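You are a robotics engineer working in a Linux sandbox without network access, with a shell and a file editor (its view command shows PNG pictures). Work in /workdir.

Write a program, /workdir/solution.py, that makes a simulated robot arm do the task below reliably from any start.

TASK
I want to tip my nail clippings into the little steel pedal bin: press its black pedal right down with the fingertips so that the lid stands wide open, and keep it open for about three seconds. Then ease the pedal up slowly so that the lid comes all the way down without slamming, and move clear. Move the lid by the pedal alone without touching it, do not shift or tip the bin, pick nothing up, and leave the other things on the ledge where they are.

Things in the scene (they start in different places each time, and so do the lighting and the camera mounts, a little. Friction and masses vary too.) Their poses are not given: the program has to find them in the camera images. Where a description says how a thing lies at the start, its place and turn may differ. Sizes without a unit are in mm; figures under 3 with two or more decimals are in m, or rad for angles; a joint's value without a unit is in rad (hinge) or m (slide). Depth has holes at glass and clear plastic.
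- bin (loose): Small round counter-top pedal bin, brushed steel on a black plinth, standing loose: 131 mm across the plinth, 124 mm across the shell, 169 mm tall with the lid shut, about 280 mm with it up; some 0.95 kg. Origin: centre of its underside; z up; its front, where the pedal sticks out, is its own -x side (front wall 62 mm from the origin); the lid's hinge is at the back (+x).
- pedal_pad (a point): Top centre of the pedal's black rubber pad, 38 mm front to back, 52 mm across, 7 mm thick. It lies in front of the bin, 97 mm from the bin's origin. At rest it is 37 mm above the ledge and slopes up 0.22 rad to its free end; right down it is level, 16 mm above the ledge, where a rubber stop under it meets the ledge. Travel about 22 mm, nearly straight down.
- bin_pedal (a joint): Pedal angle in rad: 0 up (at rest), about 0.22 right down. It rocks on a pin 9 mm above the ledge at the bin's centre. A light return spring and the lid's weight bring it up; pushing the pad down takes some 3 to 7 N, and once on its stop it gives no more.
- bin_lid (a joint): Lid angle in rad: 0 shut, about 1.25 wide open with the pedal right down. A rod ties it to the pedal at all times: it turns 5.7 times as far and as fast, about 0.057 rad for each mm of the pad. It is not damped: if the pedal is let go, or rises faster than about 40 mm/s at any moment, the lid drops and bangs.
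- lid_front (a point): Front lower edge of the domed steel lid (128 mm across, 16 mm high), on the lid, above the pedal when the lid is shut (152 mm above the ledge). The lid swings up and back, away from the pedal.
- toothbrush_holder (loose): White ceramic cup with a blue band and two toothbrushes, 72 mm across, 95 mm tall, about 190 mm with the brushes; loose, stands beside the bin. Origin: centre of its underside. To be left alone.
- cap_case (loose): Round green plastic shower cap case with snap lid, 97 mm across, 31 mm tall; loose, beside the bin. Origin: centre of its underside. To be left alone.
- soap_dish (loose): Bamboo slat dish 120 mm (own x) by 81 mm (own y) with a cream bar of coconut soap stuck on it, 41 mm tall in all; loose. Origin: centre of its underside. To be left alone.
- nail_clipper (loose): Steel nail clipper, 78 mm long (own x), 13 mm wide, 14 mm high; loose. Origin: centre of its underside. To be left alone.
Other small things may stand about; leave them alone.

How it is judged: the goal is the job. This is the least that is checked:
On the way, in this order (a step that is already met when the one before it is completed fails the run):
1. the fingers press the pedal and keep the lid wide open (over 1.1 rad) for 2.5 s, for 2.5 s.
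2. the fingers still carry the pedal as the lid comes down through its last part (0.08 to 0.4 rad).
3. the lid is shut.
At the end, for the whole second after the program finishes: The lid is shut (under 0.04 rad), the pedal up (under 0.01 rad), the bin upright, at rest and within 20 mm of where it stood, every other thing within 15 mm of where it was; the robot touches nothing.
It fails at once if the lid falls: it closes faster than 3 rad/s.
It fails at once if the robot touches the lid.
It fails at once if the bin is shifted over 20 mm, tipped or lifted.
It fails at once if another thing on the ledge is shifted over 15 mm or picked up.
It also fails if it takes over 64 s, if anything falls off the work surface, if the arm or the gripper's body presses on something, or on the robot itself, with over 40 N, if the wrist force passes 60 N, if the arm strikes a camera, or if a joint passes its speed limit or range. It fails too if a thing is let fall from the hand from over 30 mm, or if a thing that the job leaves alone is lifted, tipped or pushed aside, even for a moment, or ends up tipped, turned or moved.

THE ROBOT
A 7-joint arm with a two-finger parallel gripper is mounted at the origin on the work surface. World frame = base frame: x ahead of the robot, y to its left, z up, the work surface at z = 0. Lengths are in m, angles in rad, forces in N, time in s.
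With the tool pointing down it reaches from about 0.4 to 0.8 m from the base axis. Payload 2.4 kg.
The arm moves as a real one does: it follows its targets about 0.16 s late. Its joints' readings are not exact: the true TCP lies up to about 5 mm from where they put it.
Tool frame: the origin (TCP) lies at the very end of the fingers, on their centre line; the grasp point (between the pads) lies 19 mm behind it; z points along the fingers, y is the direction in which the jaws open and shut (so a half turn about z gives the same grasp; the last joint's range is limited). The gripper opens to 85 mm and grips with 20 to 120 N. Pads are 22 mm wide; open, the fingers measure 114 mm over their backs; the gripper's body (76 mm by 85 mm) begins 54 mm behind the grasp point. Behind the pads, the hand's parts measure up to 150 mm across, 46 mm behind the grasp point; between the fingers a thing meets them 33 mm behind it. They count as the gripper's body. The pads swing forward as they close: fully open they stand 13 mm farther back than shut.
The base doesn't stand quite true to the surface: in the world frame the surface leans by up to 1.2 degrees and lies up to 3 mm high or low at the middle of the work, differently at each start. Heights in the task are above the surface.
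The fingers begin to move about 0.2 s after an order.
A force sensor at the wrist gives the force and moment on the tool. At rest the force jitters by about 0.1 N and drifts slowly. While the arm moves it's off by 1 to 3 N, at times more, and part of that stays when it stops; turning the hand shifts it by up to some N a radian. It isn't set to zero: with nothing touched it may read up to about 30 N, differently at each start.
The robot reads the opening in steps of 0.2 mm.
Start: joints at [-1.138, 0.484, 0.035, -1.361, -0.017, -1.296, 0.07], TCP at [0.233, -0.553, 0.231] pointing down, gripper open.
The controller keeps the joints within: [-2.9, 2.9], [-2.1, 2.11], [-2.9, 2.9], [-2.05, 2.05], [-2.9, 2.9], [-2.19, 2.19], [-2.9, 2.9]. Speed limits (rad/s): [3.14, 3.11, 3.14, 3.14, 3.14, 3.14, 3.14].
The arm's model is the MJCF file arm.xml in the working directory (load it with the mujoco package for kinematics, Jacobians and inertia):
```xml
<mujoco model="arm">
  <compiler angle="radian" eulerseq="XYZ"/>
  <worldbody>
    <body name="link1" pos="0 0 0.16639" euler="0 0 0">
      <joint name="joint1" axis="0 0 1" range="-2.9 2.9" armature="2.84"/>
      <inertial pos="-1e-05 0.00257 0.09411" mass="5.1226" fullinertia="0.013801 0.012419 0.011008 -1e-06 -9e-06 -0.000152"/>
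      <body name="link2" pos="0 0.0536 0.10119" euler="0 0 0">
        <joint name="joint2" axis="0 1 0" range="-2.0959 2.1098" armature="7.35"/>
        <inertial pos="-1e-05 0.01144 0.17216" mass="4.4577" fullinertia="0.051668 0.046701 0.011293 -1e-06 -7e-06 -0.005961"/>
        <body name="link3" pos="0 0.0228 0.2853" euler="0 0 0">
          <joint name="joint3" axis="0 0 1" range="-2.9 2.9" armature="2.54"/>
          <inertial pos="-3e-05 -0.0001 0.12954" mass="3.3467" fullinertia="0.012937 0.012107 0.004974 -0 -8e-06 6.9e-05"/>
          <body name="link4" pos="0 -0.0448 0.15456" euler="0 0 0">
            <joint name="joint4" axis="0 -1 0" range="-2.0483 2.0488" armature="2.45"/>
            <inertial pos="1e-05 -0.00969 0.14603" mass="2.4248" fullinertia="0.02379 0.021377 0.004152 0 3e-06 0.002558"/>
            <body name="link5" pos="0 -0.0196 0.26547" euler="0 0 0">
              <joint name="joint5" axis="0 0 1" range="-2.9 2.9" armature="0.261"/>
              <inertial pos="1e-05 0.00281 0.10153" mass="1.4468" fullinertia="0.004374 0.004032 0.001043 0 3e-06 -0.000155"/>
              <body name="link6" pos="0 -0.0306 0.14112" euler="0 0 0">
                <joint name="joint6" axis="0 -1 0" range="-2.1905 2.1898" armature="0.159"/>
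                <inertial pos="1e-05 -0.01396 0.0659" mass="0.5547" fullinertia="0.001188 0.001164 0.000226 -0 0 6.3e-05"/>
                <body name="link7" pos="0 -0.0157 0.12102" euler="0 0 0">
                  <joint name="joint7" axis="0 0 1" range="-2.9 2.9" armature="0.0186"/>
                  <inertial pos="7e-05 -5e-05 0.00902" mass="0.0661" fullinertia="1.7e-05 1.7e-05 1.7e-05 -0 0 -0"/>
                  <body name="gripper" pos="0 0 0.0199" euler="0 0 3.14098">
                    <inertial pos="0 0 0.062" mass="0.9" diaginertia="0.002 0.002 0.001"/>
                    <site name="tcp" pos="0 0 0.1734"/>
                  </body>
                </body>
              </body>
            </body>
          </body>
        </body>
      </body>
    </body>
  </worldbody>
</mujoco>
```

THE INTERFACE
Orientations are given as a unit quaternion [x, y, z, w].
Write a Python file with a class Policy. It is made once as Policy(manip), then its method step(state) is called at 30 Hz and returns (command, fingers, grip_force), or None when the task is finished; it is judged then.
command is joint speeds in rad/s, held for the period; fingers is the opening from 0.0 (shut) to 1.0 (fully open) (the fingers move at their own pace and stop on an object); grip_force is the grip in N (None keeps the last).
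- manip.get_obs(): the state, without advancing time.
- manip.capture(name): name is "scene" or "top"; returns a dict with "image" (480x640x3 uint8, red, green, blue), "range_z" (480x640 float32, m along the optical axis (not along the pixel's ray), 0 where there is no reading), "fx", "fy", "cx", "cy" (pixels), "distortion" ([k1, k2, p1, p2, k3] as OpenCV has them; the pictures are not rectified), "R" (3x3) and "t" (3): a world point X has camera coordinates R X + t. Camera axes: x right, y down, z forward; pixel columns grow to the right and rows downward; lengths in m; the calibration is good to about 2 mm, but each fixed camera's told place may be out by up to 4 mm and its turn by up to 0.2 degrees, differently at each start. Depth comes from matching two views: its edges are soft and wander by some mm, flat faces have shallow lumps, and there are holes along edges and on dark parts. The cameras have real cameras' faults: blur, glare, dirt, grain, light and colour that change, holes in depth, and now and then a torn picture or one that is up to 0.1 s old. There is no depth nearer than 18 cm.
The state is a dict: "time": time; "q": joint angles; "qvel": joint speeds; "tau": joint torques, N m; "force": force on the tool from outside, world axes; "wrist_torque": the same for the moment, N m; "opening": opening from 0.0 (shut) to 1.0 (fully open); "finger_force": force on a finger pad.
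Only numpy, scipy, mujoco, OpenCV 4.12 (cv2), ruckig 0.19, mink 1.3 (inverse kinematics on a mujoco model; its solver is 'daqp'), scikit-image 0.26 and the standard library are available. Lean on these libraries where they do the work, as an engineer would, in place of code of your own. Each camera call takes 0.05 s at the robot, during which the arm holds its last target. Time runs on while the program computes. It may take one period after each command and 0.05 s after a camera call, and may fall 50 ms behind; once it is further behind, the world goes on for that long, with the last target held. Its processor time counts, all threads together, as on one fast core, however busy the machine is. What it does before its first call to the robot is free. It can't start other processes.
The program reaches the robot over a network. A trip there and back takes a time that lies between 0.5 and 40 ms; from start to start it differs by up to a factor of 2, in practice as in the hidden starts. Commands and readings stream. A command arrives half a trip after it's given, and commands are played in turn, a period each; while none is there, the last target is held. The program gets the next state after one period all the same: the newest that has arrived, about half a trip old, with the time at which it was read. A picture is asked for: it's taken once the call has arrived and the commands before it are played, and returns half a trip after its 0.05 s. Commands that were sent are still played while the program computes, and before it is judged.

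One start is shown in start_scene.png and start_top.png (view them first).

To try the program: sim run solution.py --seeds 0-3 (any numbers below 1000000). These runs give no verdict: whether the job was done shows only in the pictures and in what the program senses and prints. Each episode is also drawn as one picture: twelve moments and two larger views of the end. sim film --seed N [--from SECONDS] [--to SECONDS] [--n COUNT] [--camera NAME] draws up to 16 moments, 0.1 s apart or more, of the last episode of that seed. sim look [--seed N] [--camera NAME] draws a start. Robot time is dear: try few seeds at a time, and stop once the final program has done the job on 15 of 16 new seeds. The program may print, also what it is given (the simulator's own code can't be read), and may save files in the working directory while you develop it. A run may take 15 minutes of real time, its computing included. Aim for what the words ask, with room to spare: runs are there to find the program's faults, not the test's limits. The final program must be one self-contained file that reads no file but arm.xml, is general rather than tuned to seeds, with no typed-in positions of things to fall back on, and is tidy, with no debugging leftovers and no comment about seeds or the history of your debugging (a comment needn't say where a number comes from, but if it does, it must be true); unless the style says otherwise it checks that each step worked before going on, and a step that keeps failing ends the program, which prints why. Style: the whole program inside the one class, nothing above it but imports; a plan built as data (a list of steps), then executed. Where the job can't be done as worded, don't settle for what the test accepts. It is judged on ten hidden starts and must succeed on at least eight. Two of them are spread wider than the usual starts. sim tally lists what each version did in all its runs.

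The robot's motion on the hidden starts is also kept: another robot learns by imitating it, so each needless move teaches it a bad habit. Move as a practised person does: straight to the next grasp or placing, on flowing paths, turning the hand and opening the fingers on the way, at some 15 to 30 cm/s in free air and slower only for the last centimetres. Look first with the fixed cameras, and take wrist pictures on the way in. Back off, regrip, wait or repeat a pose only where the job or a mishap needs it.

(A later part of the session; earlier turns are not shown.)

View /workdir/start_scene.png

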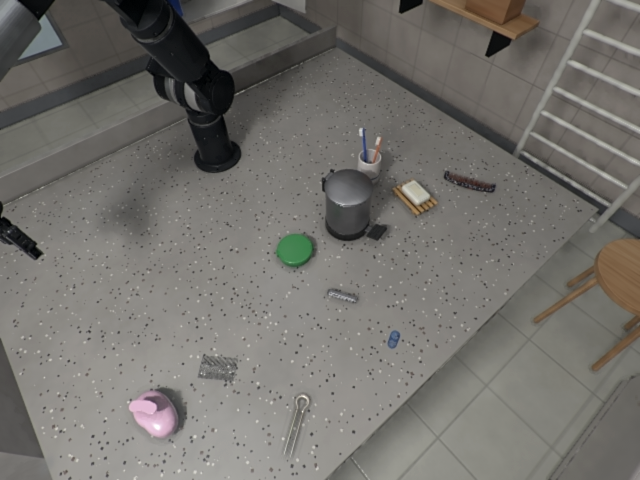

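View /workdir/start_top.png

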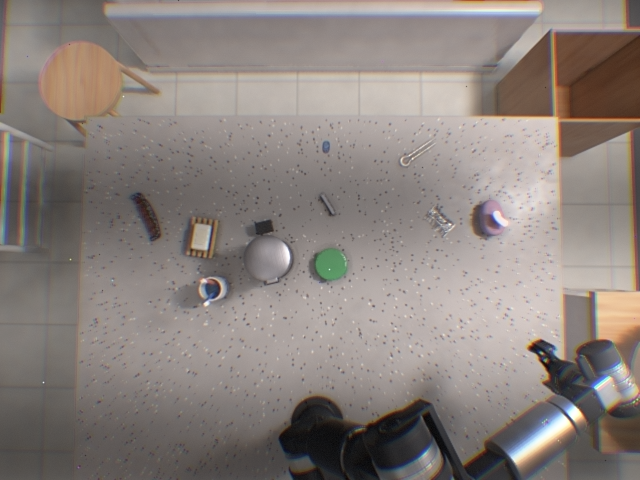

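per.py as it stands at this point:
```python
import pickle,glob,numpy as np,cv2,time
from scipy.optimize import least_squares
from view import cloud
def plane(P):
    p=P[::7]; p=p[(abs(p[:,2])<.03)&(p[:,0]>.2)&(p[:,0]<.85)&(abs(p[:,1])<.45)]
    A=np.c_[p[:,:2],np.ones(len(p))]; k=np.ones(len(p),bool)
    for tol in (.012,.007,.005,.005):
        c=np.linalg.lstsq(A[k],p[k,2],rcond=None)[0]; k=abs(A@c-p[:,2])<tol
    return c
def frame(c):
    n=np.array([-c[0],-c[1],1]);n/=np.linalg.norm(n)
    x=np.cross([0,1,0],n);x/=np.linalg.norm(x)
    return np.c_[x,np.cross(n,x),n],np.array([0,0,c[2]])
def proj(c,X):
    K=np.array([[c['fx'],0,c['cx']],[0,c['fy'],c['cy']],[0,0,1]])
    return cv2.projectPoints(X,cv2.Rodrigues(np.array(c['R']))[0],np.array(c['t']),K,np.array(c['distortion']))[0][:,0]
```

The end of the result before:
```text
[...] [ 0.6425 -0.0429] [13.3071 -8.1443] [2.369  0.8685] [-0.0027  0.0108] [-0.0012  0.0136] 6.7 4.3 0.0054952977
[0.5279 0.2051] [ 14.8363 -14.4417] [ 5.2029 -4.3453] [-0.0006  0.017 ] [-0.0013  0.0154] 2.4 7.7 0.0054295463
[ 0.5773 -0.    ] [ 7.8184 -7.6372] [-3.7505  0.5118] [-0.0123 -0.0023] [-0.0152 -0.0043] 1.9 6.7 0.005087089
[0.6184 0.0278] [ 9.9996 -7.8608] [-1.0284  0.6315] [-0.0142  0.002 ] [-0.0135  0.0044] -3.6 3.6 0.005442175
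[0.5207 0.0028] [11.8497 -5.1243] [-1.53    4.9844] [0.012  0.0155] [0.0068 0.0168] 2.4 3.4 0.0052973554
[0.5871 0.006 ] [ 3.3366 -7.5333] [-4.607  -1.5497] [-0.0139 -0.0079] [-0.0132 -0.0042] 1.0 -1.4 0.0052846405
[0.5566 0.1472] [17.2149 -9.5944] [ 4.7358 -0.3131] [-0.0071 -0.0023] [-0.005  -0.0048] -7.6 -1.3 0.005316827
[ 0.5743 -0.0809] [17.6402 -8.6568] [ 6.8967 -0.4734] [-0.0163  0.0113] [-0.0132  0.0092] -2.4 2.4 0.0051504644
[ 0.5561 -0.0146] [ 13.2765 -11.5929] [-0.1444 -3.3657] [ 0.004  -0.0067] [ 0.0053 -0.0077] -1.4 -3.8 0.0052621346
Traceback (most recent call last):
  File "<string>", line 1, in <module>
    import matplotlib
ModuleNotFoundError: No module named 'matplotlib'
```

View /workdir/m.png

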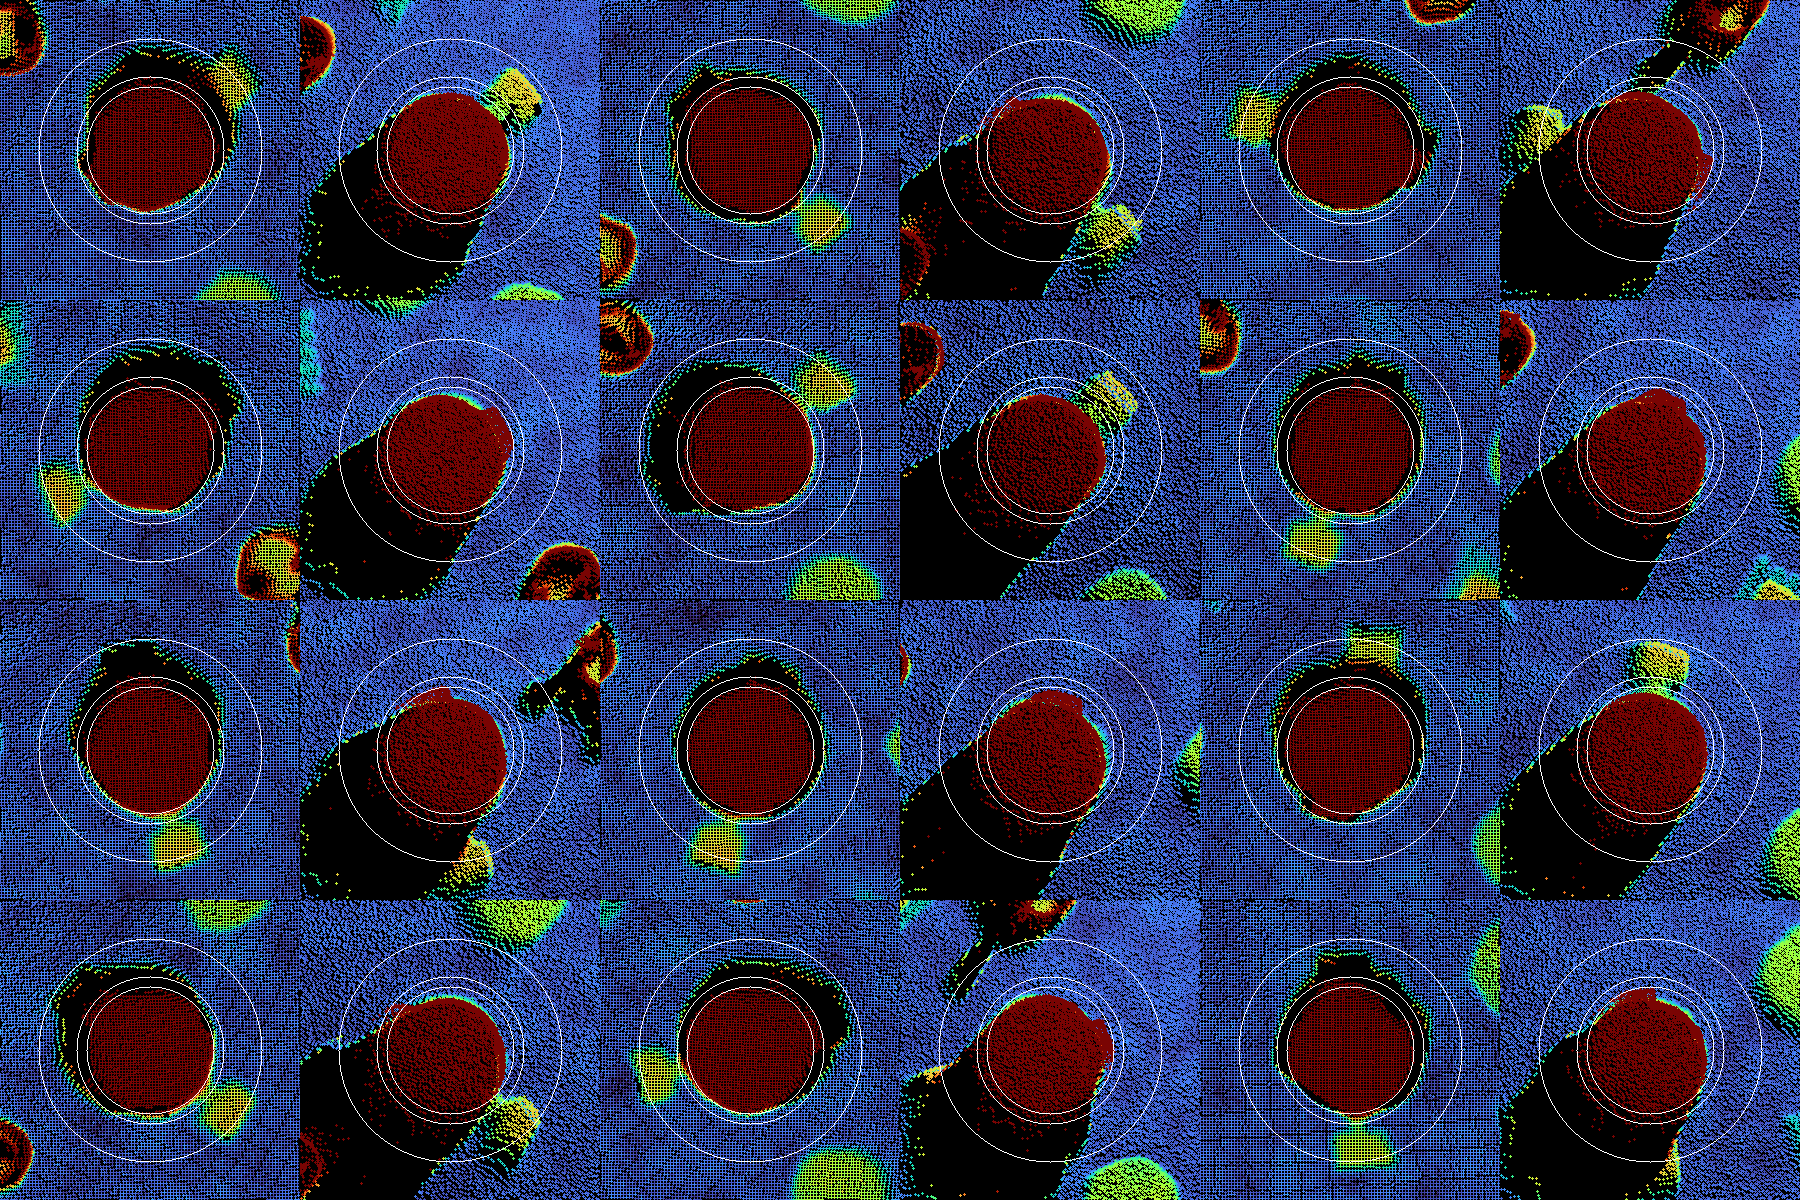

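```bash
cd /workdir; cat > t2.py <<'E'
from per import *
import mujoco
m=mujoco.MjModel.from_xml_path('arm.xml');D=mujoco.MjData(m)
pts=[]
for f in sorted(glob.glob('data/g_*')):
    d=pickle.load(open(f,'rb')); D.qpos[:]=d['state']['q']; mujoco.mj_kinematics(m,D)
    for n in ('top','scene'):
        c=d[n][0]; z=c['range_z']; ok=(z>0)&(cv2.dilate(z,np.ones((3,3)))-cv2.erode(z,np.ones((3,3)))<.03)
        P=cloud(c)[ok]; pts.append(P[P[:,2]>.2])
P=np.vstack(pts); ims=[]
for b in ('link2','link4','link6'):
    L=(P-D.body(b).xpos)@D.body(b).xmat.reshape(3,3)
    L=L[(abs(L[:,:2])<.2).all(1)&(L[:,2]>-.15)&(L[:,2]<.55)]
    for ax in (0,1):
        im=np.full((700,300,3),255,'u1')
        for g in range(0,700,50): cv2.line(im,(0,g),(300,g),(220,200,200)); cv2.line(im,(g,0),(g,700),(220,200,200))
        u=(L[:,ax]*1e3+150).astype(int);v=(L[:,2]*1e3+150).astype(int);k=(u>=0)&(u<300)&(v<700)
        im[v[k],u[k]]=0; cv2.circle(im,(150,150),4,(0,0,255),-1); cv2.putText(im,b+'xy'[ax],(5,20),0,.6,(0,0,255)); ims.append(im)
cv2.imwrite('m.png',np.hstack(ims))
E
python t2.py
```

View /workdir/m.png

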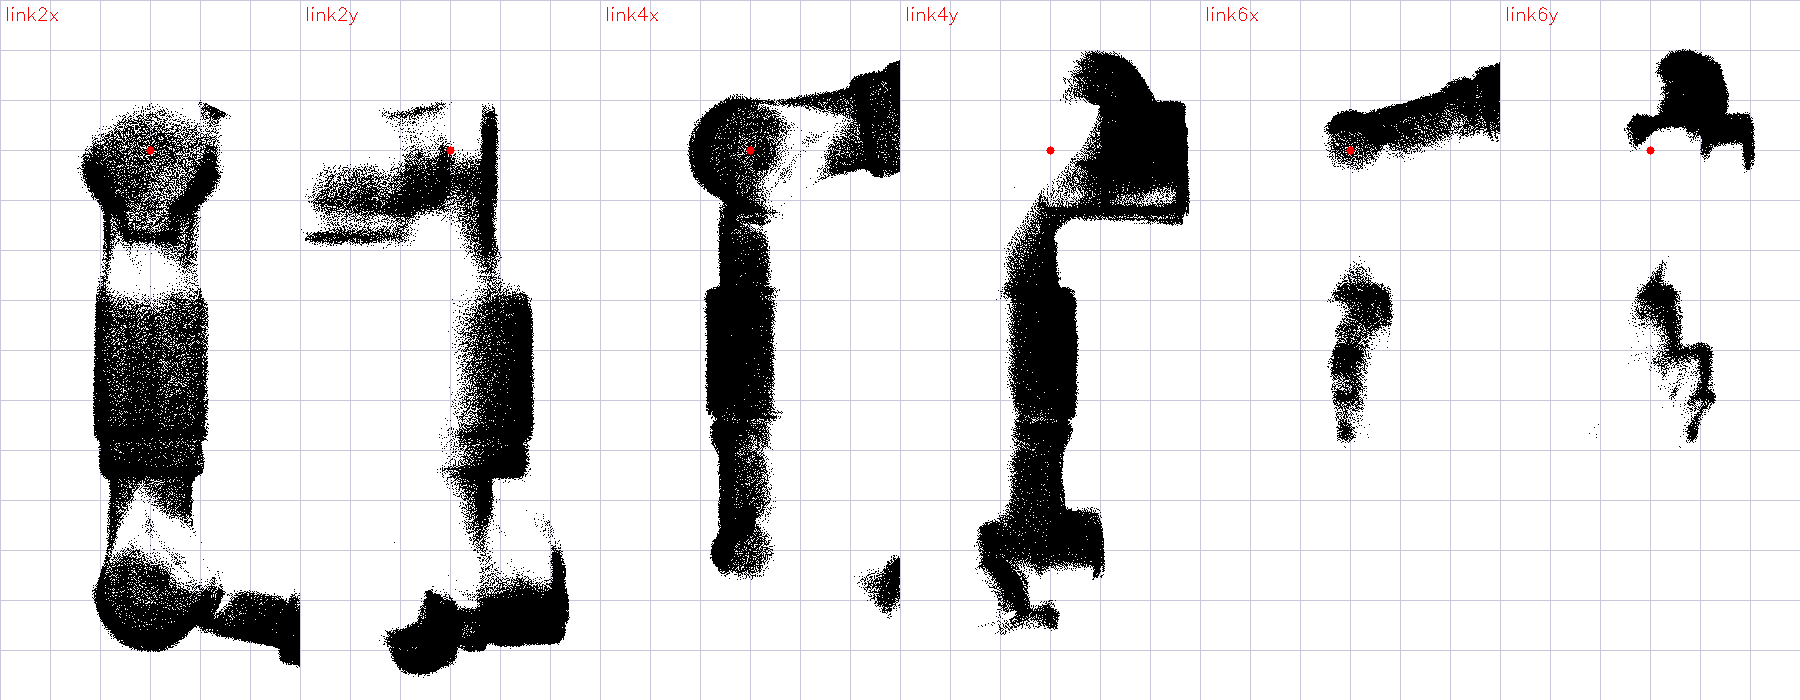

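```bash
cd /workdir; cat > solution.py <<'E'
import itertools
from types import SimpleNamespace

import cv2
import mujoco
import numpy as np
from ruckig import InputParameter, Ruckig, Trajectory
from scipy import ndimage
from scipy.interpolate import BPoly, CubicSpline
from scipy.optimize import least_squares


class Policy:
    """Opens a pedal bin with the shut fingertips, holds it open and lets it down gently.

    The fixed cameras give the ledge, the bin and its neighbours. One joint path, the
    "rail", is then planned from the start pose down through the pedal's stroke, and every
    motion is a move along it. Geometry is worked in the ledge's frame (z = height above it).
    """

    class Failed(Exception):
        """A step did not work; the message says why."""

    DT = 1 / 30
    CAMERAS = ("top", "scene")
    ATTEMPTS = 3

    # The bin: radii are measured from its axis, heights from the ledge.
    SHELL_RADIUS, BIN_RADIUS, BIN_HEIGHT = 0.062, 0.066, 0.169
    HINGE_RADIUS, HINGE_HEIGHT = 0.068, 0.153
    PAD_UP, PAD_DOWN = 0.037, 0.016
    PAD_HALF_WIDTH = 0.026
    TOUCH_RADIUS_UP, TOUCH_RADIUS_DOWN = 0.095, 0.099
    # Upright cylinders that enclose the lid's swing: (shift to the back, radius, height).
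    LID_SWING = ((0.0, 0.066, 0.21), (0.018, 0.068, 0.25), (0.038, 0.068, 0.285))
    LID_OPEN, LID_SHUT = 1.1, 0.3  # limits for the angle at which the dome is seen

    # The stroke: fingertip heights, speeds and forces.
    HOVER, DEEPEST = 0.060, 0.002
    FREE_SPEED, PRESS_SPEED, SEAT_SPEED, EASE_SPEED = 0.28, 0.018, 0.005, 0.008
    JOINT_SPEED = 1.5
    TOUCH_FORCE, STOP_FORCE, BUMP_FORCE, GRIP_FORCE = 2.0, 11.0, 20.0, 30.0
    HOLD_TIME = 3.0
    LEAVE_DISTANCE = 0.20

    def __init__(self, manip):
        self.manip = manip
        self.model = mujoco.MjModel.from_xml_path("arm.xml")
        self.data = mujoco.MjData(self.model)
        self.q_low, self.q_high = (self.model.jnt_range + [0.04, -0.04]).T
        self.links = [self.model.body(name).id for name in ("link4", "link6", "gripper")]
        self.build_spheres()
        self.rays = {}
        self.state = self.target = None
        self.fingers = 1.0
        self.plan = [
            ("find the bin", self.survey),
            ("plan the reach", self.lay_rail),
            ("reach the pedal", self.approach),
            ("press the pedal down", self.press),
            ("hold the lid open", self.hold),
            ("ease the pedal up", self.ease_up),
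            ("move clear", self.leave),
            ("check the lid is shut", self.check_shut),
        ]
        self.program = self.execute()

    def step(self, state):
        self.state = state
        if self.target is None:
            self.target = np.array(state["q"])
        goal = next(self.program, None)
        if goal is None:
            return None
        command = (goal - self.target) / self.DT
        self.target = goal
        return command, self.fingers, self.GRIP_FORCE

    def execute(self):
        """Runs the plan. A step that moves the arm yields one joint target per period."""
        self.on_pedal = False
        for name, action in self.plan:
            try:
                yield from action() or ()
            except self.Failed as why:
                print(f"Stopped: could not {name}: {why}.")
                if self.on_pedal:
                    yield from self.ease_up()
                    yield from self.leave()
                return
        print("Done: the lid was held open and let down gently.")

    # ------------------------------------------------------------------ steps

    def survey(self):
        for attempt in range(1, self.ATTEMPTS + 1):
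            try:
                return self.read_scene([self.cloud(name) for name in self.CAMERAS])
            except self.Failed:
                if attempt == self.ATTEMPTS:
                    raise

    def lay_rail(self):
        """Joins the reach and the stroke in one spline over the fingertip's path length."""
        heights = np.linspace(self.HOVER, self.DEEPEST, 13)
        stroke = self.plan_stroke(self.plan_press_pose(), heights)
        reach = self.plan_reach(stroke)
        path = np.vstack([reach[:-1], stroke])
        tips = self.place(path).tip
        length = np.r_[0, np.cumsum(np.linalg.norm(np.diff(tips, axis=0), axis=1))]
        self.rail = CubicSpline(length, path)
        self.stroke_heights, self.stroke_marks = heights[::-1], length[::-1][:len(heights)]
        self.free_speed = min(self.FREE_SPEED, self.JOINT_SPEED / np.abs(self.rail(length, 1)).max())
        self.motion = (0.0, 0.0, 0.0)

    def approach(self):
        self.fingers = 0.0
        unloaded = self.state["force"]
        for goal in self.slide(self.mark(self.HOVER), self.free_speed, self.PRESS_SPEED):
            if np.linalg.norm(self.state["force"] - unloaded) > self.BUMP_FORCE:
                yield from self.brake()
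                raise self.Failed("the hand met something on the way")
            yield goal
        if self.state["opening"] > 0.1:
            yield from self.brake()
            raise self.Failed("the fingers did not shut")

    def press(self):
        """Goes down until the pedal's stop is felt, slowing for the last millimetres."""
        self.on_pedal = True
        free = []
        for goal in self.slide(self.mark(self.PAD_UP + 0.005), self.PRESS_SPEED, self.PRESS_SPEED):
            free.append(self.state["force"])
            yield goal
        self.unloaded = np.median(free[len(free) // 2:], axis=0)

        travel = self.PAD_UP - self.PAD_DOWN
        touched_at = None
        slow_from = self.mark(self.PAD_DOWN + 0.010)
        while self.load() < self.STOP_FORCE:
            if self.motion[0] > self.mark(self.DEEPEST) - 0.001:
                yield from self.brake()
                raise self.Failed("the pedal's stop was not felt")
            if self.load() < self.TOUCH_FORCE:
                touched_at = None
            elif touched_at is None:
                touched_at = self.tip_height()
            speed = self.PRESS_SPEED if self.motion[0] < slow_from else self.SEAT_SPEED
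            yield self.cruise(speed)
        yield from self.brake()
        print('touch', touched_at, 'stop', self.tip_height())

    def hold(self):
        for tick in range(round(self.HOLD_TIME / self.DT)):
            if tick == 15:
                print('lid', self.lid_angle(), 'load', self.load())
            yield self.target

    def ease_up(self):
        """Rises steadily until the fingertips are above the pad's rest height."""
        lifted = self.motion[0] - (self.PAD_UP - self.PAD_DOWN) - 0.007
        yield from self.slide(lifted, self.EASE_SPEED, -self.EASE_SPEED)
        self.on_pedal = False

    def leave(self):
        yield from self.slide(self.motion[0] - self.LEAVE_DISTANCE, self.free_speed)
        for _ in range(6):
            yield self.target

    def check_shut(self):
        print('lid', self.lid_angle())

    # ------------------------------------------------------------------ motion on the rail

    def mark(self, height):
        """The place on the rail at which the fingertips are at this height."""
        return float(np.interp(height, self.stroke_heights, self.stroke_marks))

    def profile(self, acceleration, **request):
        """A jerk-limited motion along the rail, starting from the present one."""
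        wish, trajectory = InputParameter(1), Trajectory(1)
        wish.current_position, wish.current_velocity, wish.current_acceleration = (
            [value] for value in self.motion)
        wish.max_acceleration, wish.max_jerk = [acceleration], [3.0]
        for key, value in request.items():
            setattr(wish, key, value)
        Ruckig(1).calculate(wish, trajectory)
        return trajectory

    def advance(self, trajectory, time):
        self.motion = tuple(value[0] for value in trajectory.at_time(time))
        return self.rail(self.motion[0])

    def slide(self, place, speed, end_speed=0.0):
        trajectory = self.profile(0.5, target_position=[place], max_velocity=[speed],
                                  target_velocity=[end_speed])
        for tick in range(int(np.ceil(trajectory.duration / self.DT))):
            yield self.advance(trajectory, (tick + 1) * self.DT)

    def cruise(self, speed):
        """One period of heading for a steady speed."""
        trajectory = self.profile(0.5, control_interface=ControlInterface.Velocity,
                                  target_velocity=[speed])
        return self.advance(trajectory, self.DT)

    def brake(self):
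        while abs(self.motion[1]) > 1e-6:
            yield self.cruise(0.0)

    def load(self):
        """The upward force on the fingertips."""
        return float((self.state["force"] - self.unloaded) @ self.ledge_axes[:, 2])

    def tip_height(self):
        return float(self.place(self.state["q"]).tip[0, 2])

    # ------------------------------------------------------------------ perception

    def cloud(self, name):
        """World points seen by a camera, without the smeared ones along depth edges."""
        shot = self.manip.capture(name)
        depth = shot["range_z"]
        if name not in self.rays:
            matrix = np.array([[shot["fx"], 0, shot["cx"]], [0, shot["fy"], shot["cy"]], [0, 0, 1]])
            pixels = np.indices(depth.shape, np.float32)[::-1].reshape(2, -1).T.copy()
            flat = cv2.undistortPoints(pixels[:, None], matrix, np.array(shot["distortion"]))
            self.rays[name] = cv2.convertPointsToHomogeneous(flat).reshape(*depth.shape, 3)
        window = np.ones((3, 3), np.uint8)
        nearest = cv2.erode(np.where(depth > 0, depth, np.float32(9)), window)
        good = (depth > 0) & (cv2.dilate(depth, window) - nearest < 0.045)
        points = (self.rays[name][good] * depth[good, None] - shot["t"]) @ np.array(shot["R"])
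        distance = np.hypot(points[:, 0], points[:, 1])
        return points[(distance > 0.15) & (distance < 1.0) & (points[:, 2] > -0.04)]

    def fit_ledge(self, points):
        """The plane z = a x + b y + c of the ledge."""
        points = points[::9]
        rows = np.c_[points[:, :2], np.ones(len(points))]
        plane = np.zeros(3)
        for tolerance in (0.03, 0.012, 0.007, 0.005):
            on = np.abs(rows @ plane - points[:, 2]) < tolerance
            if on.sum() < 500:
                raise self.Failed("the ledge is not seen")
            plane = np.linalg.lstsq(rows[on], points[on, 2], rcond=None)[0]
        return plane

    def level(self, points, plane):
        """Ledge coordinates, with heights taken from the camera's own view of the ledge."""
        local = (points - self.ledge_origin) @ self.ledge_axes
        local[:, 2] = points[:, 2] - points[:, :2] @ plane[:2] - plane[2]
        return local

    def read_scene(self, clouds):
        self.planes = [self.fit_ledge(points) for points in clouds]
        a, b, c = np.mean(self.planes, axis=0)
        up = np.array([-a, -b, 1]) / np.linalg.norm([a, b, 1])
        ahead = np.array([1, 0, a]) / np.hypot(1, a)
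        self.ledge_axes = np.c_[ahead, np.cross(up, ahead), up]
        self.ledge_origin = np.array([0, 0, c])
        top, side = (self.level(*view) for view in zip(clouds, self.planes))

        from_top = self.find_lid(top)
        from_side = self.fit_shell(side, from_top)
        self.centre = (from_top + from_side) / 2
        heading = self.find_pedal(np.vstack([top - [*from_top, 0], side - [*from_side, 0]]))
        self.front = np.array([np.cos(heading), np.sin(heading)])
        self.things = self.find_things(top, from_top)
        print(f"Bin at {self.centre.round(3)}, pedal heading {np.degrees(heading):.0f} deg.")

    def find_lid(self, points):
        """The centre of the lid-sized disc that lies at the lid's height."""
        cell = 0.005
        lid = points[np.abs(points[:, 2] - 0.162) < 0.018, :2]
        edges = np.arange(-1.0, 1.0, cell)
        filled = (np.histogram2d(*lid.T, bins=[edges, edges])[0] > 0).astype(np.float32)
        radius = np.hypot(*np.mgrid[-20:21, -20:21]) * cell
        disc, ring = radius < 0.058, (radius > 0.078) & (radius < 0.1)
        match = cv2.filter2D(filled, -1, disc / disc.sum() - ring / ring.sum())
        if match.max() < 0.5:
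            raise self.Failed("no shut lid is seen")
        centre = edges[list(np.unravel_index(match.argmax(), match.shape))] + cell / 2
        for _ in range(6):
            centre = lid[np.linalg.norm(lid - centre, axis=1) < 0.069].mean(axis=0)
        return centre

    def fit_shell(self, points, guess):
        """The bin's axis from the part of its wall that a slanting view shows."""
        near = np.linalg.norm(points[:, :2] - guess, axis=1) < 0.08
        wall = points[near & (points[:, 2] > 0.05) & (points[:, 2] < 0.135), :2]
        if len(wall) < 100:
            return guess
        centre = least_squares(lambda c: np.linalg.norm(wall - c, axis=1) - self.SHELL_RADIUS,
                               guess, loss="cauchy", f_scale=0.002).x
        if np.linalg.norm(centre - guess) > 0.02:
            raise self.Failed("the cameras disagree about where the bin stands")
        return centre

    def find_pedal(self, points):
        """The heading at which a pad stands in front of the bin and a hinge behind it."""
        radius = np.hypot(points[:, 0], points[:, 1])
        near = (radius > 0.069) & (radius < 0.14)
        points, radius = points[near], radius[near]
        headings = np.radians(np.arange(-180, 180, 1.0))
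        cos, sin = np.cos(headings)[:, None], np.sin(headings)[:, None]

        def under(chosen):
            x, y = points[chosen, :2].T
            return cos * x + sin * y, np.abs(cos * y - sin * x)

        def on_pad(along, across):
            return (along > 0.076) & (along < 0.112) & (across < self.PAD_HALF_WIDTH)

        height = points[:, 2]
        along, across = under((height > 0.019) & (height < 0.05))
        beside = (along > 0.076) & (across < 0.05) & ((along > 0.12) | (across > 0.032))
        votes = on_pad(along, across).sum(axis=1) - beside.sum(axis=1)
        votes -= on_pad(*under((height < 0.015) & (radius < 0.116))).sum(axis=1)
        along, across = under((height > 0.06) & (height < 0.175) & (radius < 0.085))
        votes = votes + 0.3 * ((along < 0) & (across < 0.02)).sum(axis=1)
        votes = ndimage.gaussian_filter1d(votes, 2, mode="wrap")
        if votes.max() < 20:
            raise self.Failed("the pedal is not seen")
        self.votes = votes
        return headings[votes.argmax()]

    def find_things(self, points, bin_centre):
        """Upright cylinders (x, y, radius, height) round whatever stands near the bin."""
        offset = points[:, :2] - bin_centre
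        distance = np.linalg.norm(offset, axis=1)
        along = offset @ self.front
        pedal = (along > 0) & (along < 0.125) & (distance ** 2 - along ** 2 < 0.04 ** 2)
        points = points[(distance > 0.09) & (distance < 0.45) & ~pedal
                        & (points[:, 2] > 0.018) & (points[:, 2] < 0.22)]
        cells = ((points[:, :2] - bin_centre + 0.46) / 0.005).astype(int)
        grid = np.zeros((185, 185), bool)
        grid[tuple(cells.T)] = True
        labels, count = ndimage.label(ndimage.binary_dilation(grid, iterations=2))
        owner = labels[tuple(cells.T)]
        things = []
        for label in range(1, count + 1):
            blob = points[owner == label]
            if len(blob) < 25:
                continue
            centre, radius = cv2.minEnclosingCircle(blob[:, :2].astype(np.float32))
            height = np.percentile(blob[:, 2], 95)
            if height > 0.075:  # the cup: its thin brushes are often missed by the depth
                radius, height = max(radius, 0.055), 0.2
            things.append((*centre, radius, height))
        return np.reshape(things, (-1, 4))

    def lid_angle(self):
        """The angle about the hinge at which the lid is seen, or None if it is hidden."""
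        angles = []
        for name, plane in zip(self.CAMERAS, self.planes):
            points = self.level(self.cloud(name), plane)
            offset = points[:, :2] - self.centre
            along, across = offset @ self.front, offset @ [-self.front[1], self.front[0]]
            out, up = along + self.HINGE_RADIUS, points[:, 2] - self.HINGE_HEIGHT
            reach = np.hypot(out, up)
            lid = (np.abs(across) < 0.035) & (reach > 0.06) & (reach < 0.115) & (up > 0)
            angles.extend(np.arctan2(up[lid], out[lid]))
            print(name, lid.sum(), np.percentile(np.arctan2(up[lid], out[lid]), [10, 50, 90]) if lid.any() else '')
        return float(np.median(angles)) if len(angles) > 30 else None

    # ------------------------------------------------------------------ planning

    def build_spheres(self):
        """Covers forearm, wrist and shut hand with spheres: (link, x, y, z, radius, margin)."""
        tcp = self.model.site("tcp").pos[2]
        spheres = [(0, 0, y, 0, 0.065, 0.04) for y in (0, 0.08)]
        spheres += [(0, 0, -0.02, z, 0.05, 0.035) for z in np.linspace(0.08, 0.36, 8)]
        spheres += [(1, 0, y, 0, 0.048, 0.035) for y in (-0.01, 0.03, 0.07)]
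        spheres += [(1, 0, -0.016, z, 0.046, 0.025) for z in (0.04, 0.07, 0.1, 0.13)]
        # The hand, in fours: (distance behind the tips, half size in x and y, radius, margin).
        hand = [(0.008, 0.011, 0.009, 0.008, 0.008), (0.03, 0.011, 0.015, 0.01, 0.012),
                (0.052, 0.02, 0.033, 0.012, 0.018), (0.07, 0.016, 0.048, 0.012, 0.02),
                (0.09, 0.016, 0.064, 0.014, 0.02), (0.091, 0.038, 0.043, 0.018, 0.02),
                (0.118, 0.038, 0.043, 0.02, 0.022), (0.145, 0.038, 0.043, 0.026, 0.024),
                (0.17, 0.04, 0.043, 0.03, 0.025)]
        for (back, x, y, radius, margin), sx, sy in itertools.product(hand, (-1, 1), (-1, 1)):
            spheres.append((2, sx * (x - radius), sy * (y - radius), tcp - back, radius, margin))
        spheres = np.array(spheres)
        self.sphere_link, self.sphere_place = spheres[:, 0].astype(int), spheres[:, 1:4]
        self.sphere_radius, self.sphere_margin = spheres[:, 4:].T

    def place(self, poses):
        """For each joint pose: the hand's axes, the fingertips' lowest point, the spheres."""
        poses = np.atleast_2d(poses)
        origins, axes = np.empty((len(poses), 3, 3)), np.empty((len(poses), 3, 9))
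        for row, q in enumerate(poses):
            self.data.qpos[:] = q
            mujoco.mj_kinematics(self.model, self.data)
            origins[row], axes[row] = self.data.xpos[self.links], self.data.xmat[self.links]
        origins = (origins - self.ledge_origin) @ self.ledge_axes
        axes = self.ledge_axes.T @ axes.reshape(-1, 3, 3, 3)
        hand = axes[:, 2]
        corner = -np.tanh(hand[:, 2] / 0.15) * [0.011, 0.007, 0] + self.model.site("tcp").pos
        tip = origins[:, 2] + np.einsum("nij,nj->ni", hand, corner)
        spheres = origins[:, self.sphere_link] + np.einsum(
            "nsij,sj->nsi", axes[:, self.sphere_link], self.sphere_place)
        return SimpleNamespace(hand=hand, tip=tip, spheres=spheres)

    def clearance(self, spheres, lid_swings):
        """Each sphere's distance from the ledge, the bin and the other things."""
        bin_parts = self.LID_SWING if lid_swings else [(0.0, self.BIN_RADIUS, self.BIN_HEIGHT)]
        x, y, radius, height = np.vstack(
            [self.things] + [(*(self.centre - back * self.front), r, h) for back, r, h in bin_parts]).T
        beside = np.sqrt((spheres[..., :1] - x) ** 2 + (spheres[..., 1:2] - y) ** 2) - radius
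        above = spheres[..., 2:] - height
        distance = np.where((beside > 0) & (above > 0), np.sqrt(beside ** 2 + above ** 2),
                            np.maximum(beside, above))
        return np.minimum(distance.min(axis=-1), spheres[..., 2]) - self.sphere_radius

    def touch_point(self, height):
        """Where the fingertips go at a height: over the pad, then along with its swing."""
        radius = np.interp(height, [self.PAD_DOWN, self.PAD_UP],
                           [self.TOUCH_RADIUS_DOWN, self.TOUCH_RADIUS_UP])
        return np.array([*(self.centre + radius * self.front), height])

    def solve(self, residuals, guess, effort):
        """Least squares over joint poses; `residuals` takes a whole batch of guesses at once."""
        def slopes(x):
            rows = residuals(np.vstack([x, x + 1e-5 * np.eye(len(x))]))
            return (rows[1:] - rows[0]).T / 1e-5

        low, high = (np.resize(limit, guess.size) for limit in (self.q_low, self.q_high))
        return least_squares(lambda x: residuals(x[None])[0], np.clip(guess.ravel(), low + 0.01, high - 0.01),
                             slopes, (low, high), ftol=1e-3, max_nfev=effort)

    def plan_press_pose(self):
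        """The pose on the pressed pedal that is most upright while leaving room all round."""
        start = self.target
        point = self.touch_point(self.PAD_DOWN)
        inward = self.touch_point(self.PAD_UP) - point
        bearing = np.arctan2(point[1], point[0])
        usual = np.array([bearing, 0.7, 0, -1.3, 0, -1.1, start[6]])
        stiffness = [0.0, 0.0, 0.004, 0.0, 0.002, 0.0, 0.001]

        def residuals(poses):
            arm = self.place(poses)
            room = np.minimum(self.clearance(arm.spheres, True), self.clearance(arm.spheres + inward, True))
            return np.hstack([
                10 * (arm.tip - point),
                np.maximum(self.sphere_margin - room, 0),
                0.008 * (arm.hand[:, :, 2] - [0, 0, -1]),
                0.3 * np.maximum(np.abs(poses) - (self.q_high - 0.06), 0),
                0.1 * np.maximum(poses[:, 3:4] + 0.4, 0),  # keeps the elbow bent
                stiffness * (poses - usual)])

        fits = []
        for lean, half_turn in itertools.product((-0.5, 0.5), (0, 1)):
            guess = usual + lean * np.array([0.4, 0, 0, 0, -1, 0, 0])
            hand = self.place(guess).hand[0]
            turn = np.arctan2(hand[:2, 1] @ self.front, hand[:2, 0] @ self.front)
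            guess[6] = (guess[6] + turn + half_turn * np.pi + np.pi) % (2 * np.pi) - np.pi
            fits.append(self.solve(residuals, guess, 40))
        return min(fits, key=lambda fit: fit.cost).x

    def plan_stroke(self, pressed, heights):
        """Poses that carry the fingertips through the heights with the hand hardly turning."""
        hand = self.place(pressed).hand[0]
        stroke = []
        for height in heights:
            point = self.touch_point(height)

            def residuals(poses):
                arm = self.place(poses)
                return np.hstack([10 * (arm.tip - point), 0.1 * (arm.hand - hand).reshape(-1, 9),
                                  0.03 * (poses - pressed)])

            stroke.append(self.solve(residuals, stroke[-1] if stroke else pressed, 15).x)
        arm = self.place(stroke)
        if np.abs(arm.tip - [self.touch_point(height) for height in heights]).max() > 0.002:
            raise self.Failed("the pedal is out of reach")
        if self.clearance(arm.spheres[heights >= self.PAD_DOWN], True).min() < 0.002:
            raise self.Failed("there is no room for the hand at the pedal")
        return np.array(stroke)

    def plan_reach(self, stroke):
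        """A short, smooth, clear curve from the start that runs into the top of the stroke."""
        start, hover = self.target, stroke[0]
        lead_in = np.clip(hover + 8 * (stroke[0] - stroke[1]), self.q_low, self.q_high)
        blend = BPoly(np.eye(6)[:, None], [0, 1])
        progress = np.linspace(0, 1, 24)
        weights = blend(progress)
        at_hover = self.clearance(self.place(hover).spheres, False)[0]
        margin = np.minimum(self.sphere_margin + 0.02, at_hover + 0.15 * (1 - progress[:, None]) ** 1.5)

        def curve(free, weights):
            free = free.reshape(-1, 3, 7)
            fixed = weights[:, [0, 4, 5]] @ [start, lead_in, hover]
            return fixed + weights[:, 1:4] @ free

        def residuals(batch):
            poses = curve(batch, weights)
            arm = self.place(poses.reshape(-1, 7))
            tips = arm.tip.reshape(len(batch), -1, 3)
            room = self.clearance(arm.spheres, False).reshape(len(batch), *margin.shape)
            terms = [4 * np.linalg.norm(np.maximum(margin - room, 0), axis=-1),
                     np.diff(tips, axis=1), 8 * np.diff(tips, 2, axis=1),
                     0.2 * np.diff(poses, axis=1), np.diff(poses, 2, axis=1)]
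            return np.hstack([term.reshape(len(batch), -1) for term in terms])

        guess = np.linspace(start, lead_in, 5)[1:4]
        guess[:, 1] -= [0.1, 0.35, 0.5]  # lifts the shoulder, so as to pass over the things
        reach = curve(self.solve(residuals, guess, 12).x, blend(np.linspace(0, 1, 80)))[0]
        if self.clearance(self.place(reach).spheres, False).min() < 0.002:
            raise self.Failed("no clear way to the pedal was found")
        return reach
E
sed -i 's/from ruckig import InputParameter/from ruckig import ControlInterface, InputParameter/' solution.py
cat > off.py <<'E'
import pickle,glob,time,numpy as np,cv2
from solution import Policy
from per import proj
np.set_printoptions(precision=3,suppress=True,linewidth=200)
class M:
    def __init__(s,d): s.d=d;s.i=0
    def capture(s,n): return s.d[n][s.i]
def report(p):
    L=p.mark(p.PAD_DOWN); q=p.rail(L); a=p.place(q)
    u=np.linspace(p.mark(p.HOVER),L,8); cs=p.clearance(p.place(p.rail(u)).spheres,True)
    ur=np.linspace(0,p.mark(p.HOVER),100); A=p.place(p.rail(ur)); cr=p.clearance(A.spheres,False)
    acc=np.linalg.norm(np.gradient(np.gradient(A.tip,ur,axis=0),ur,axis=0),axis=1)
    return 'tilt %2.0f q %s room tip %.0f hand %.0f arm %.0f | reach room %.0f len %.2f zmax %.2f v %.2f curv %.0f'%(np.degrees(np.arccos(-a.hand[0,2,2])),q.round(2),cs[:,17:25].min()*1e3,cs[:,25:].min()*1e3,cs[:,:17].min()*1e3,cr[:85].min()*1e3,L,A.tip[:,2].max(),p.free_speed,acc[:90].max())
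if __name__=='__main__':
  ims=[]
  for f in sorted(glob.glob('data/g_*')):
    d=pickle.load(open(f,'rb')); m=M(d); p=Policy(m); p.target=d['state']['q']
    t=time.process_time(); p.survey(); t1=time.process_time(); p.lay_rail(); t2=time.process_time()
    v=np.roll(p.votes,-p.votes.argmax())
    print('  t %.2f %.2f votes %.0f / %.0f'%(t1-t,t2-t1,v[0],v[35:-35].max()),report(p))
    W=lambda X:np.array(X)@p.ledge_axes.T+p.ledge_origin
    for n in p.CAMERAS:
        c=d[n][0]; im=cv2.resize(c['image'][...,::-1],None,fx=2,fy=2)
        def dr(X,col,cl=True): cv2.polylines(im,[(proj(c,W(X))*2+.5).round().astype('i4')],cl,col)
        th=np.linspace(0,6.28,40); circ=lambda x,y,r,h:np.c_[x+r*np.cos(th),y+r*np.sin(th),th*0+h]
        dr(circ(*p.centre,.064,.154),(0,0,255))
        for T in p.things: dr(circ(*T),(0,255,255))
        s=np.array([-p.front[1],p.front[0]])
        dr([[*(p.centre+a*p.front+b*s),.037+(a-.093)*.22] for a,b in((.0746,-.026),(.1116,-.026),(.1116,.026),(.0746,.026))],(0,255,0))
        dr(p.place(p.rail(np.linspace(0,p.mark(.016),100))).tip,(255,0,0),False)
        x,y=(proj(c,W([[*p.centre,.08]]))[0]*2).astype(int); ims.append(im[y-160:y+160,x-160:x+160])
  cv2.imwrite('m.png',np.vstack([np.hstack(ims[i:i+6]) for i in range(0,24,6)]))
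E
OMP_NUM_THREADS=1 OPENBLAS_NUM_THREADS=1 python off.py
```

View /workdir/m.png

```text
Bin at [ 0.618 -0.051], pedal heading -50 deg.
  t 0.14 0.13 votes 241 / -194 tilt 25 q [-0.43  1.01  0.28 -1.01  0.17 -1.33  0.64] room tip 12 hand 20 arm 44 | reach room 55 len 0.69 zmax 0.24 v 0.28 curv 3
Bin at [0.518 0.041], pedal heading -137 deg.
  t 0.11 0.12 votes 197 / -156 tilt 30 q [-0.17  0.65 -0.2  -1.83  0.74 -1.01  1.35] room tip 12 hand 19 arm 48 | reach room 83 len 0.65 zmax 0.24 v 0.28 curv 3
Bin at [0.577 0.036], pedal heading 72 deg.
  t 0.14 0.15 votes 221 / -174 tilt 22 q [ 0.39  0.91  0.01 -1.3  -0.32 -1.22 -0.71] room tip 11 hand 20 arm 43 | reach room 26 len 0.94 zmax 0.23 v 0.28 curv 12
Bin at [ 0.643 -0.043], pedal heading 116 deg.
  t 0.11 0.14 votes 207 / -194 tilt 23 q [ 0.34  0.75 -0.06 -1.61 -0.45 -0.88 -1.38] room tip 11 hand 20 arm 43 | reach room 35 len 0.80 zmax 0.23 v 0.28 curv 7
Bin at [0.53  0.203], pedal heading -47 deg.
  t 0.11 0.10 votes 148 / -25 tilt 22 q [ 0.06  0.86  0.08 -1.29  0.29 -1.23  0.82] room tip 11 hand 20 arm 43 | reach room 78 len 0.84 zmax 0.24 v 0.28 curv 1
Bin at [0.575 0.   ], pedal heading 158 deg.
  t 0.13 0.14 votes 182 / -203 tilt 34 q [ 0.84  0.83 -0.5  -1.82 -0.29 -0.77 -1.84] room tip 13 hand 18 arm 51 | reach room 37 len 0.74 zmax 0.22 v 0.28 curv 6
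Bin at [0.618 0.028], pedal heading -166 deg.
  t 0.14 0.13 votes 192 / -190 tilt 33 q [-0.15  0.67 -0.16 -1.77  0.91 -0.91  1.75] room tip 13 hand 18 arm 51 | reach room 81 len 0.70 zmax 0.23 v 0.28 curv 2
Bin at [0.52  0.005], pedal heading 161 deg.
  t 0.14 0.15 votes 173 / -202 tilt 38 q [ 1.08  0.91 -0.7  -1.92 -0.09 -0.71  1.19] room tip 12 hand 18 arm 55 | reach room 36 len 0.72 zmax 0.24 v 0.28 curv 7
Bin at [0.584 0.005], pedal heading -11 deg.
  t 0.13 0.13 votes 234 / -195 tilt 22 q [-0.19  1.11  0.42 -0.84 -0.21 -1.62  0.33] room tip 11 hand 20 arm 35 | reach room 51 len 0.79 zmax 0.22 v 0.28 curv 4
Bin at [0.559 0.147], pedal heading -128 deg.
  t 0.13 0.12 votes 254 / -106 tilt 29 q [ 0.02  0.7  -0.14 -1.71  0.7  -1.01  1.51] room tip 12 hand 19 arm 47 | reach room 105 len 0.75 zmax 0.23 v 0.28 curv 2
Bin at [ 0.578 -0.081], pedal heading 106 deg.
  t 0.14 0.14 votes 201 / -196 tilt 23 q [ 0.32  0.73 -0.06 -1.68 -0.41 -0.93 -1.26] room tip 11 hand 20 arm 43 | reach room 35 len 0.76 zmax 0.23 v 0.28 curv 10
Bin at [ 0.555 -0.017], pedal heading -174 deg.
  t 0.13 0.11 votes 201 / -187 tilt 41 q [-0.25  0.71 -0.3  -1.92  1.14 -1.05  2.2 ] room tip 18 hand 18 arm 71 | reach room 65 len 0.65 zmax 0.23 v 0.28 curv 3
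```

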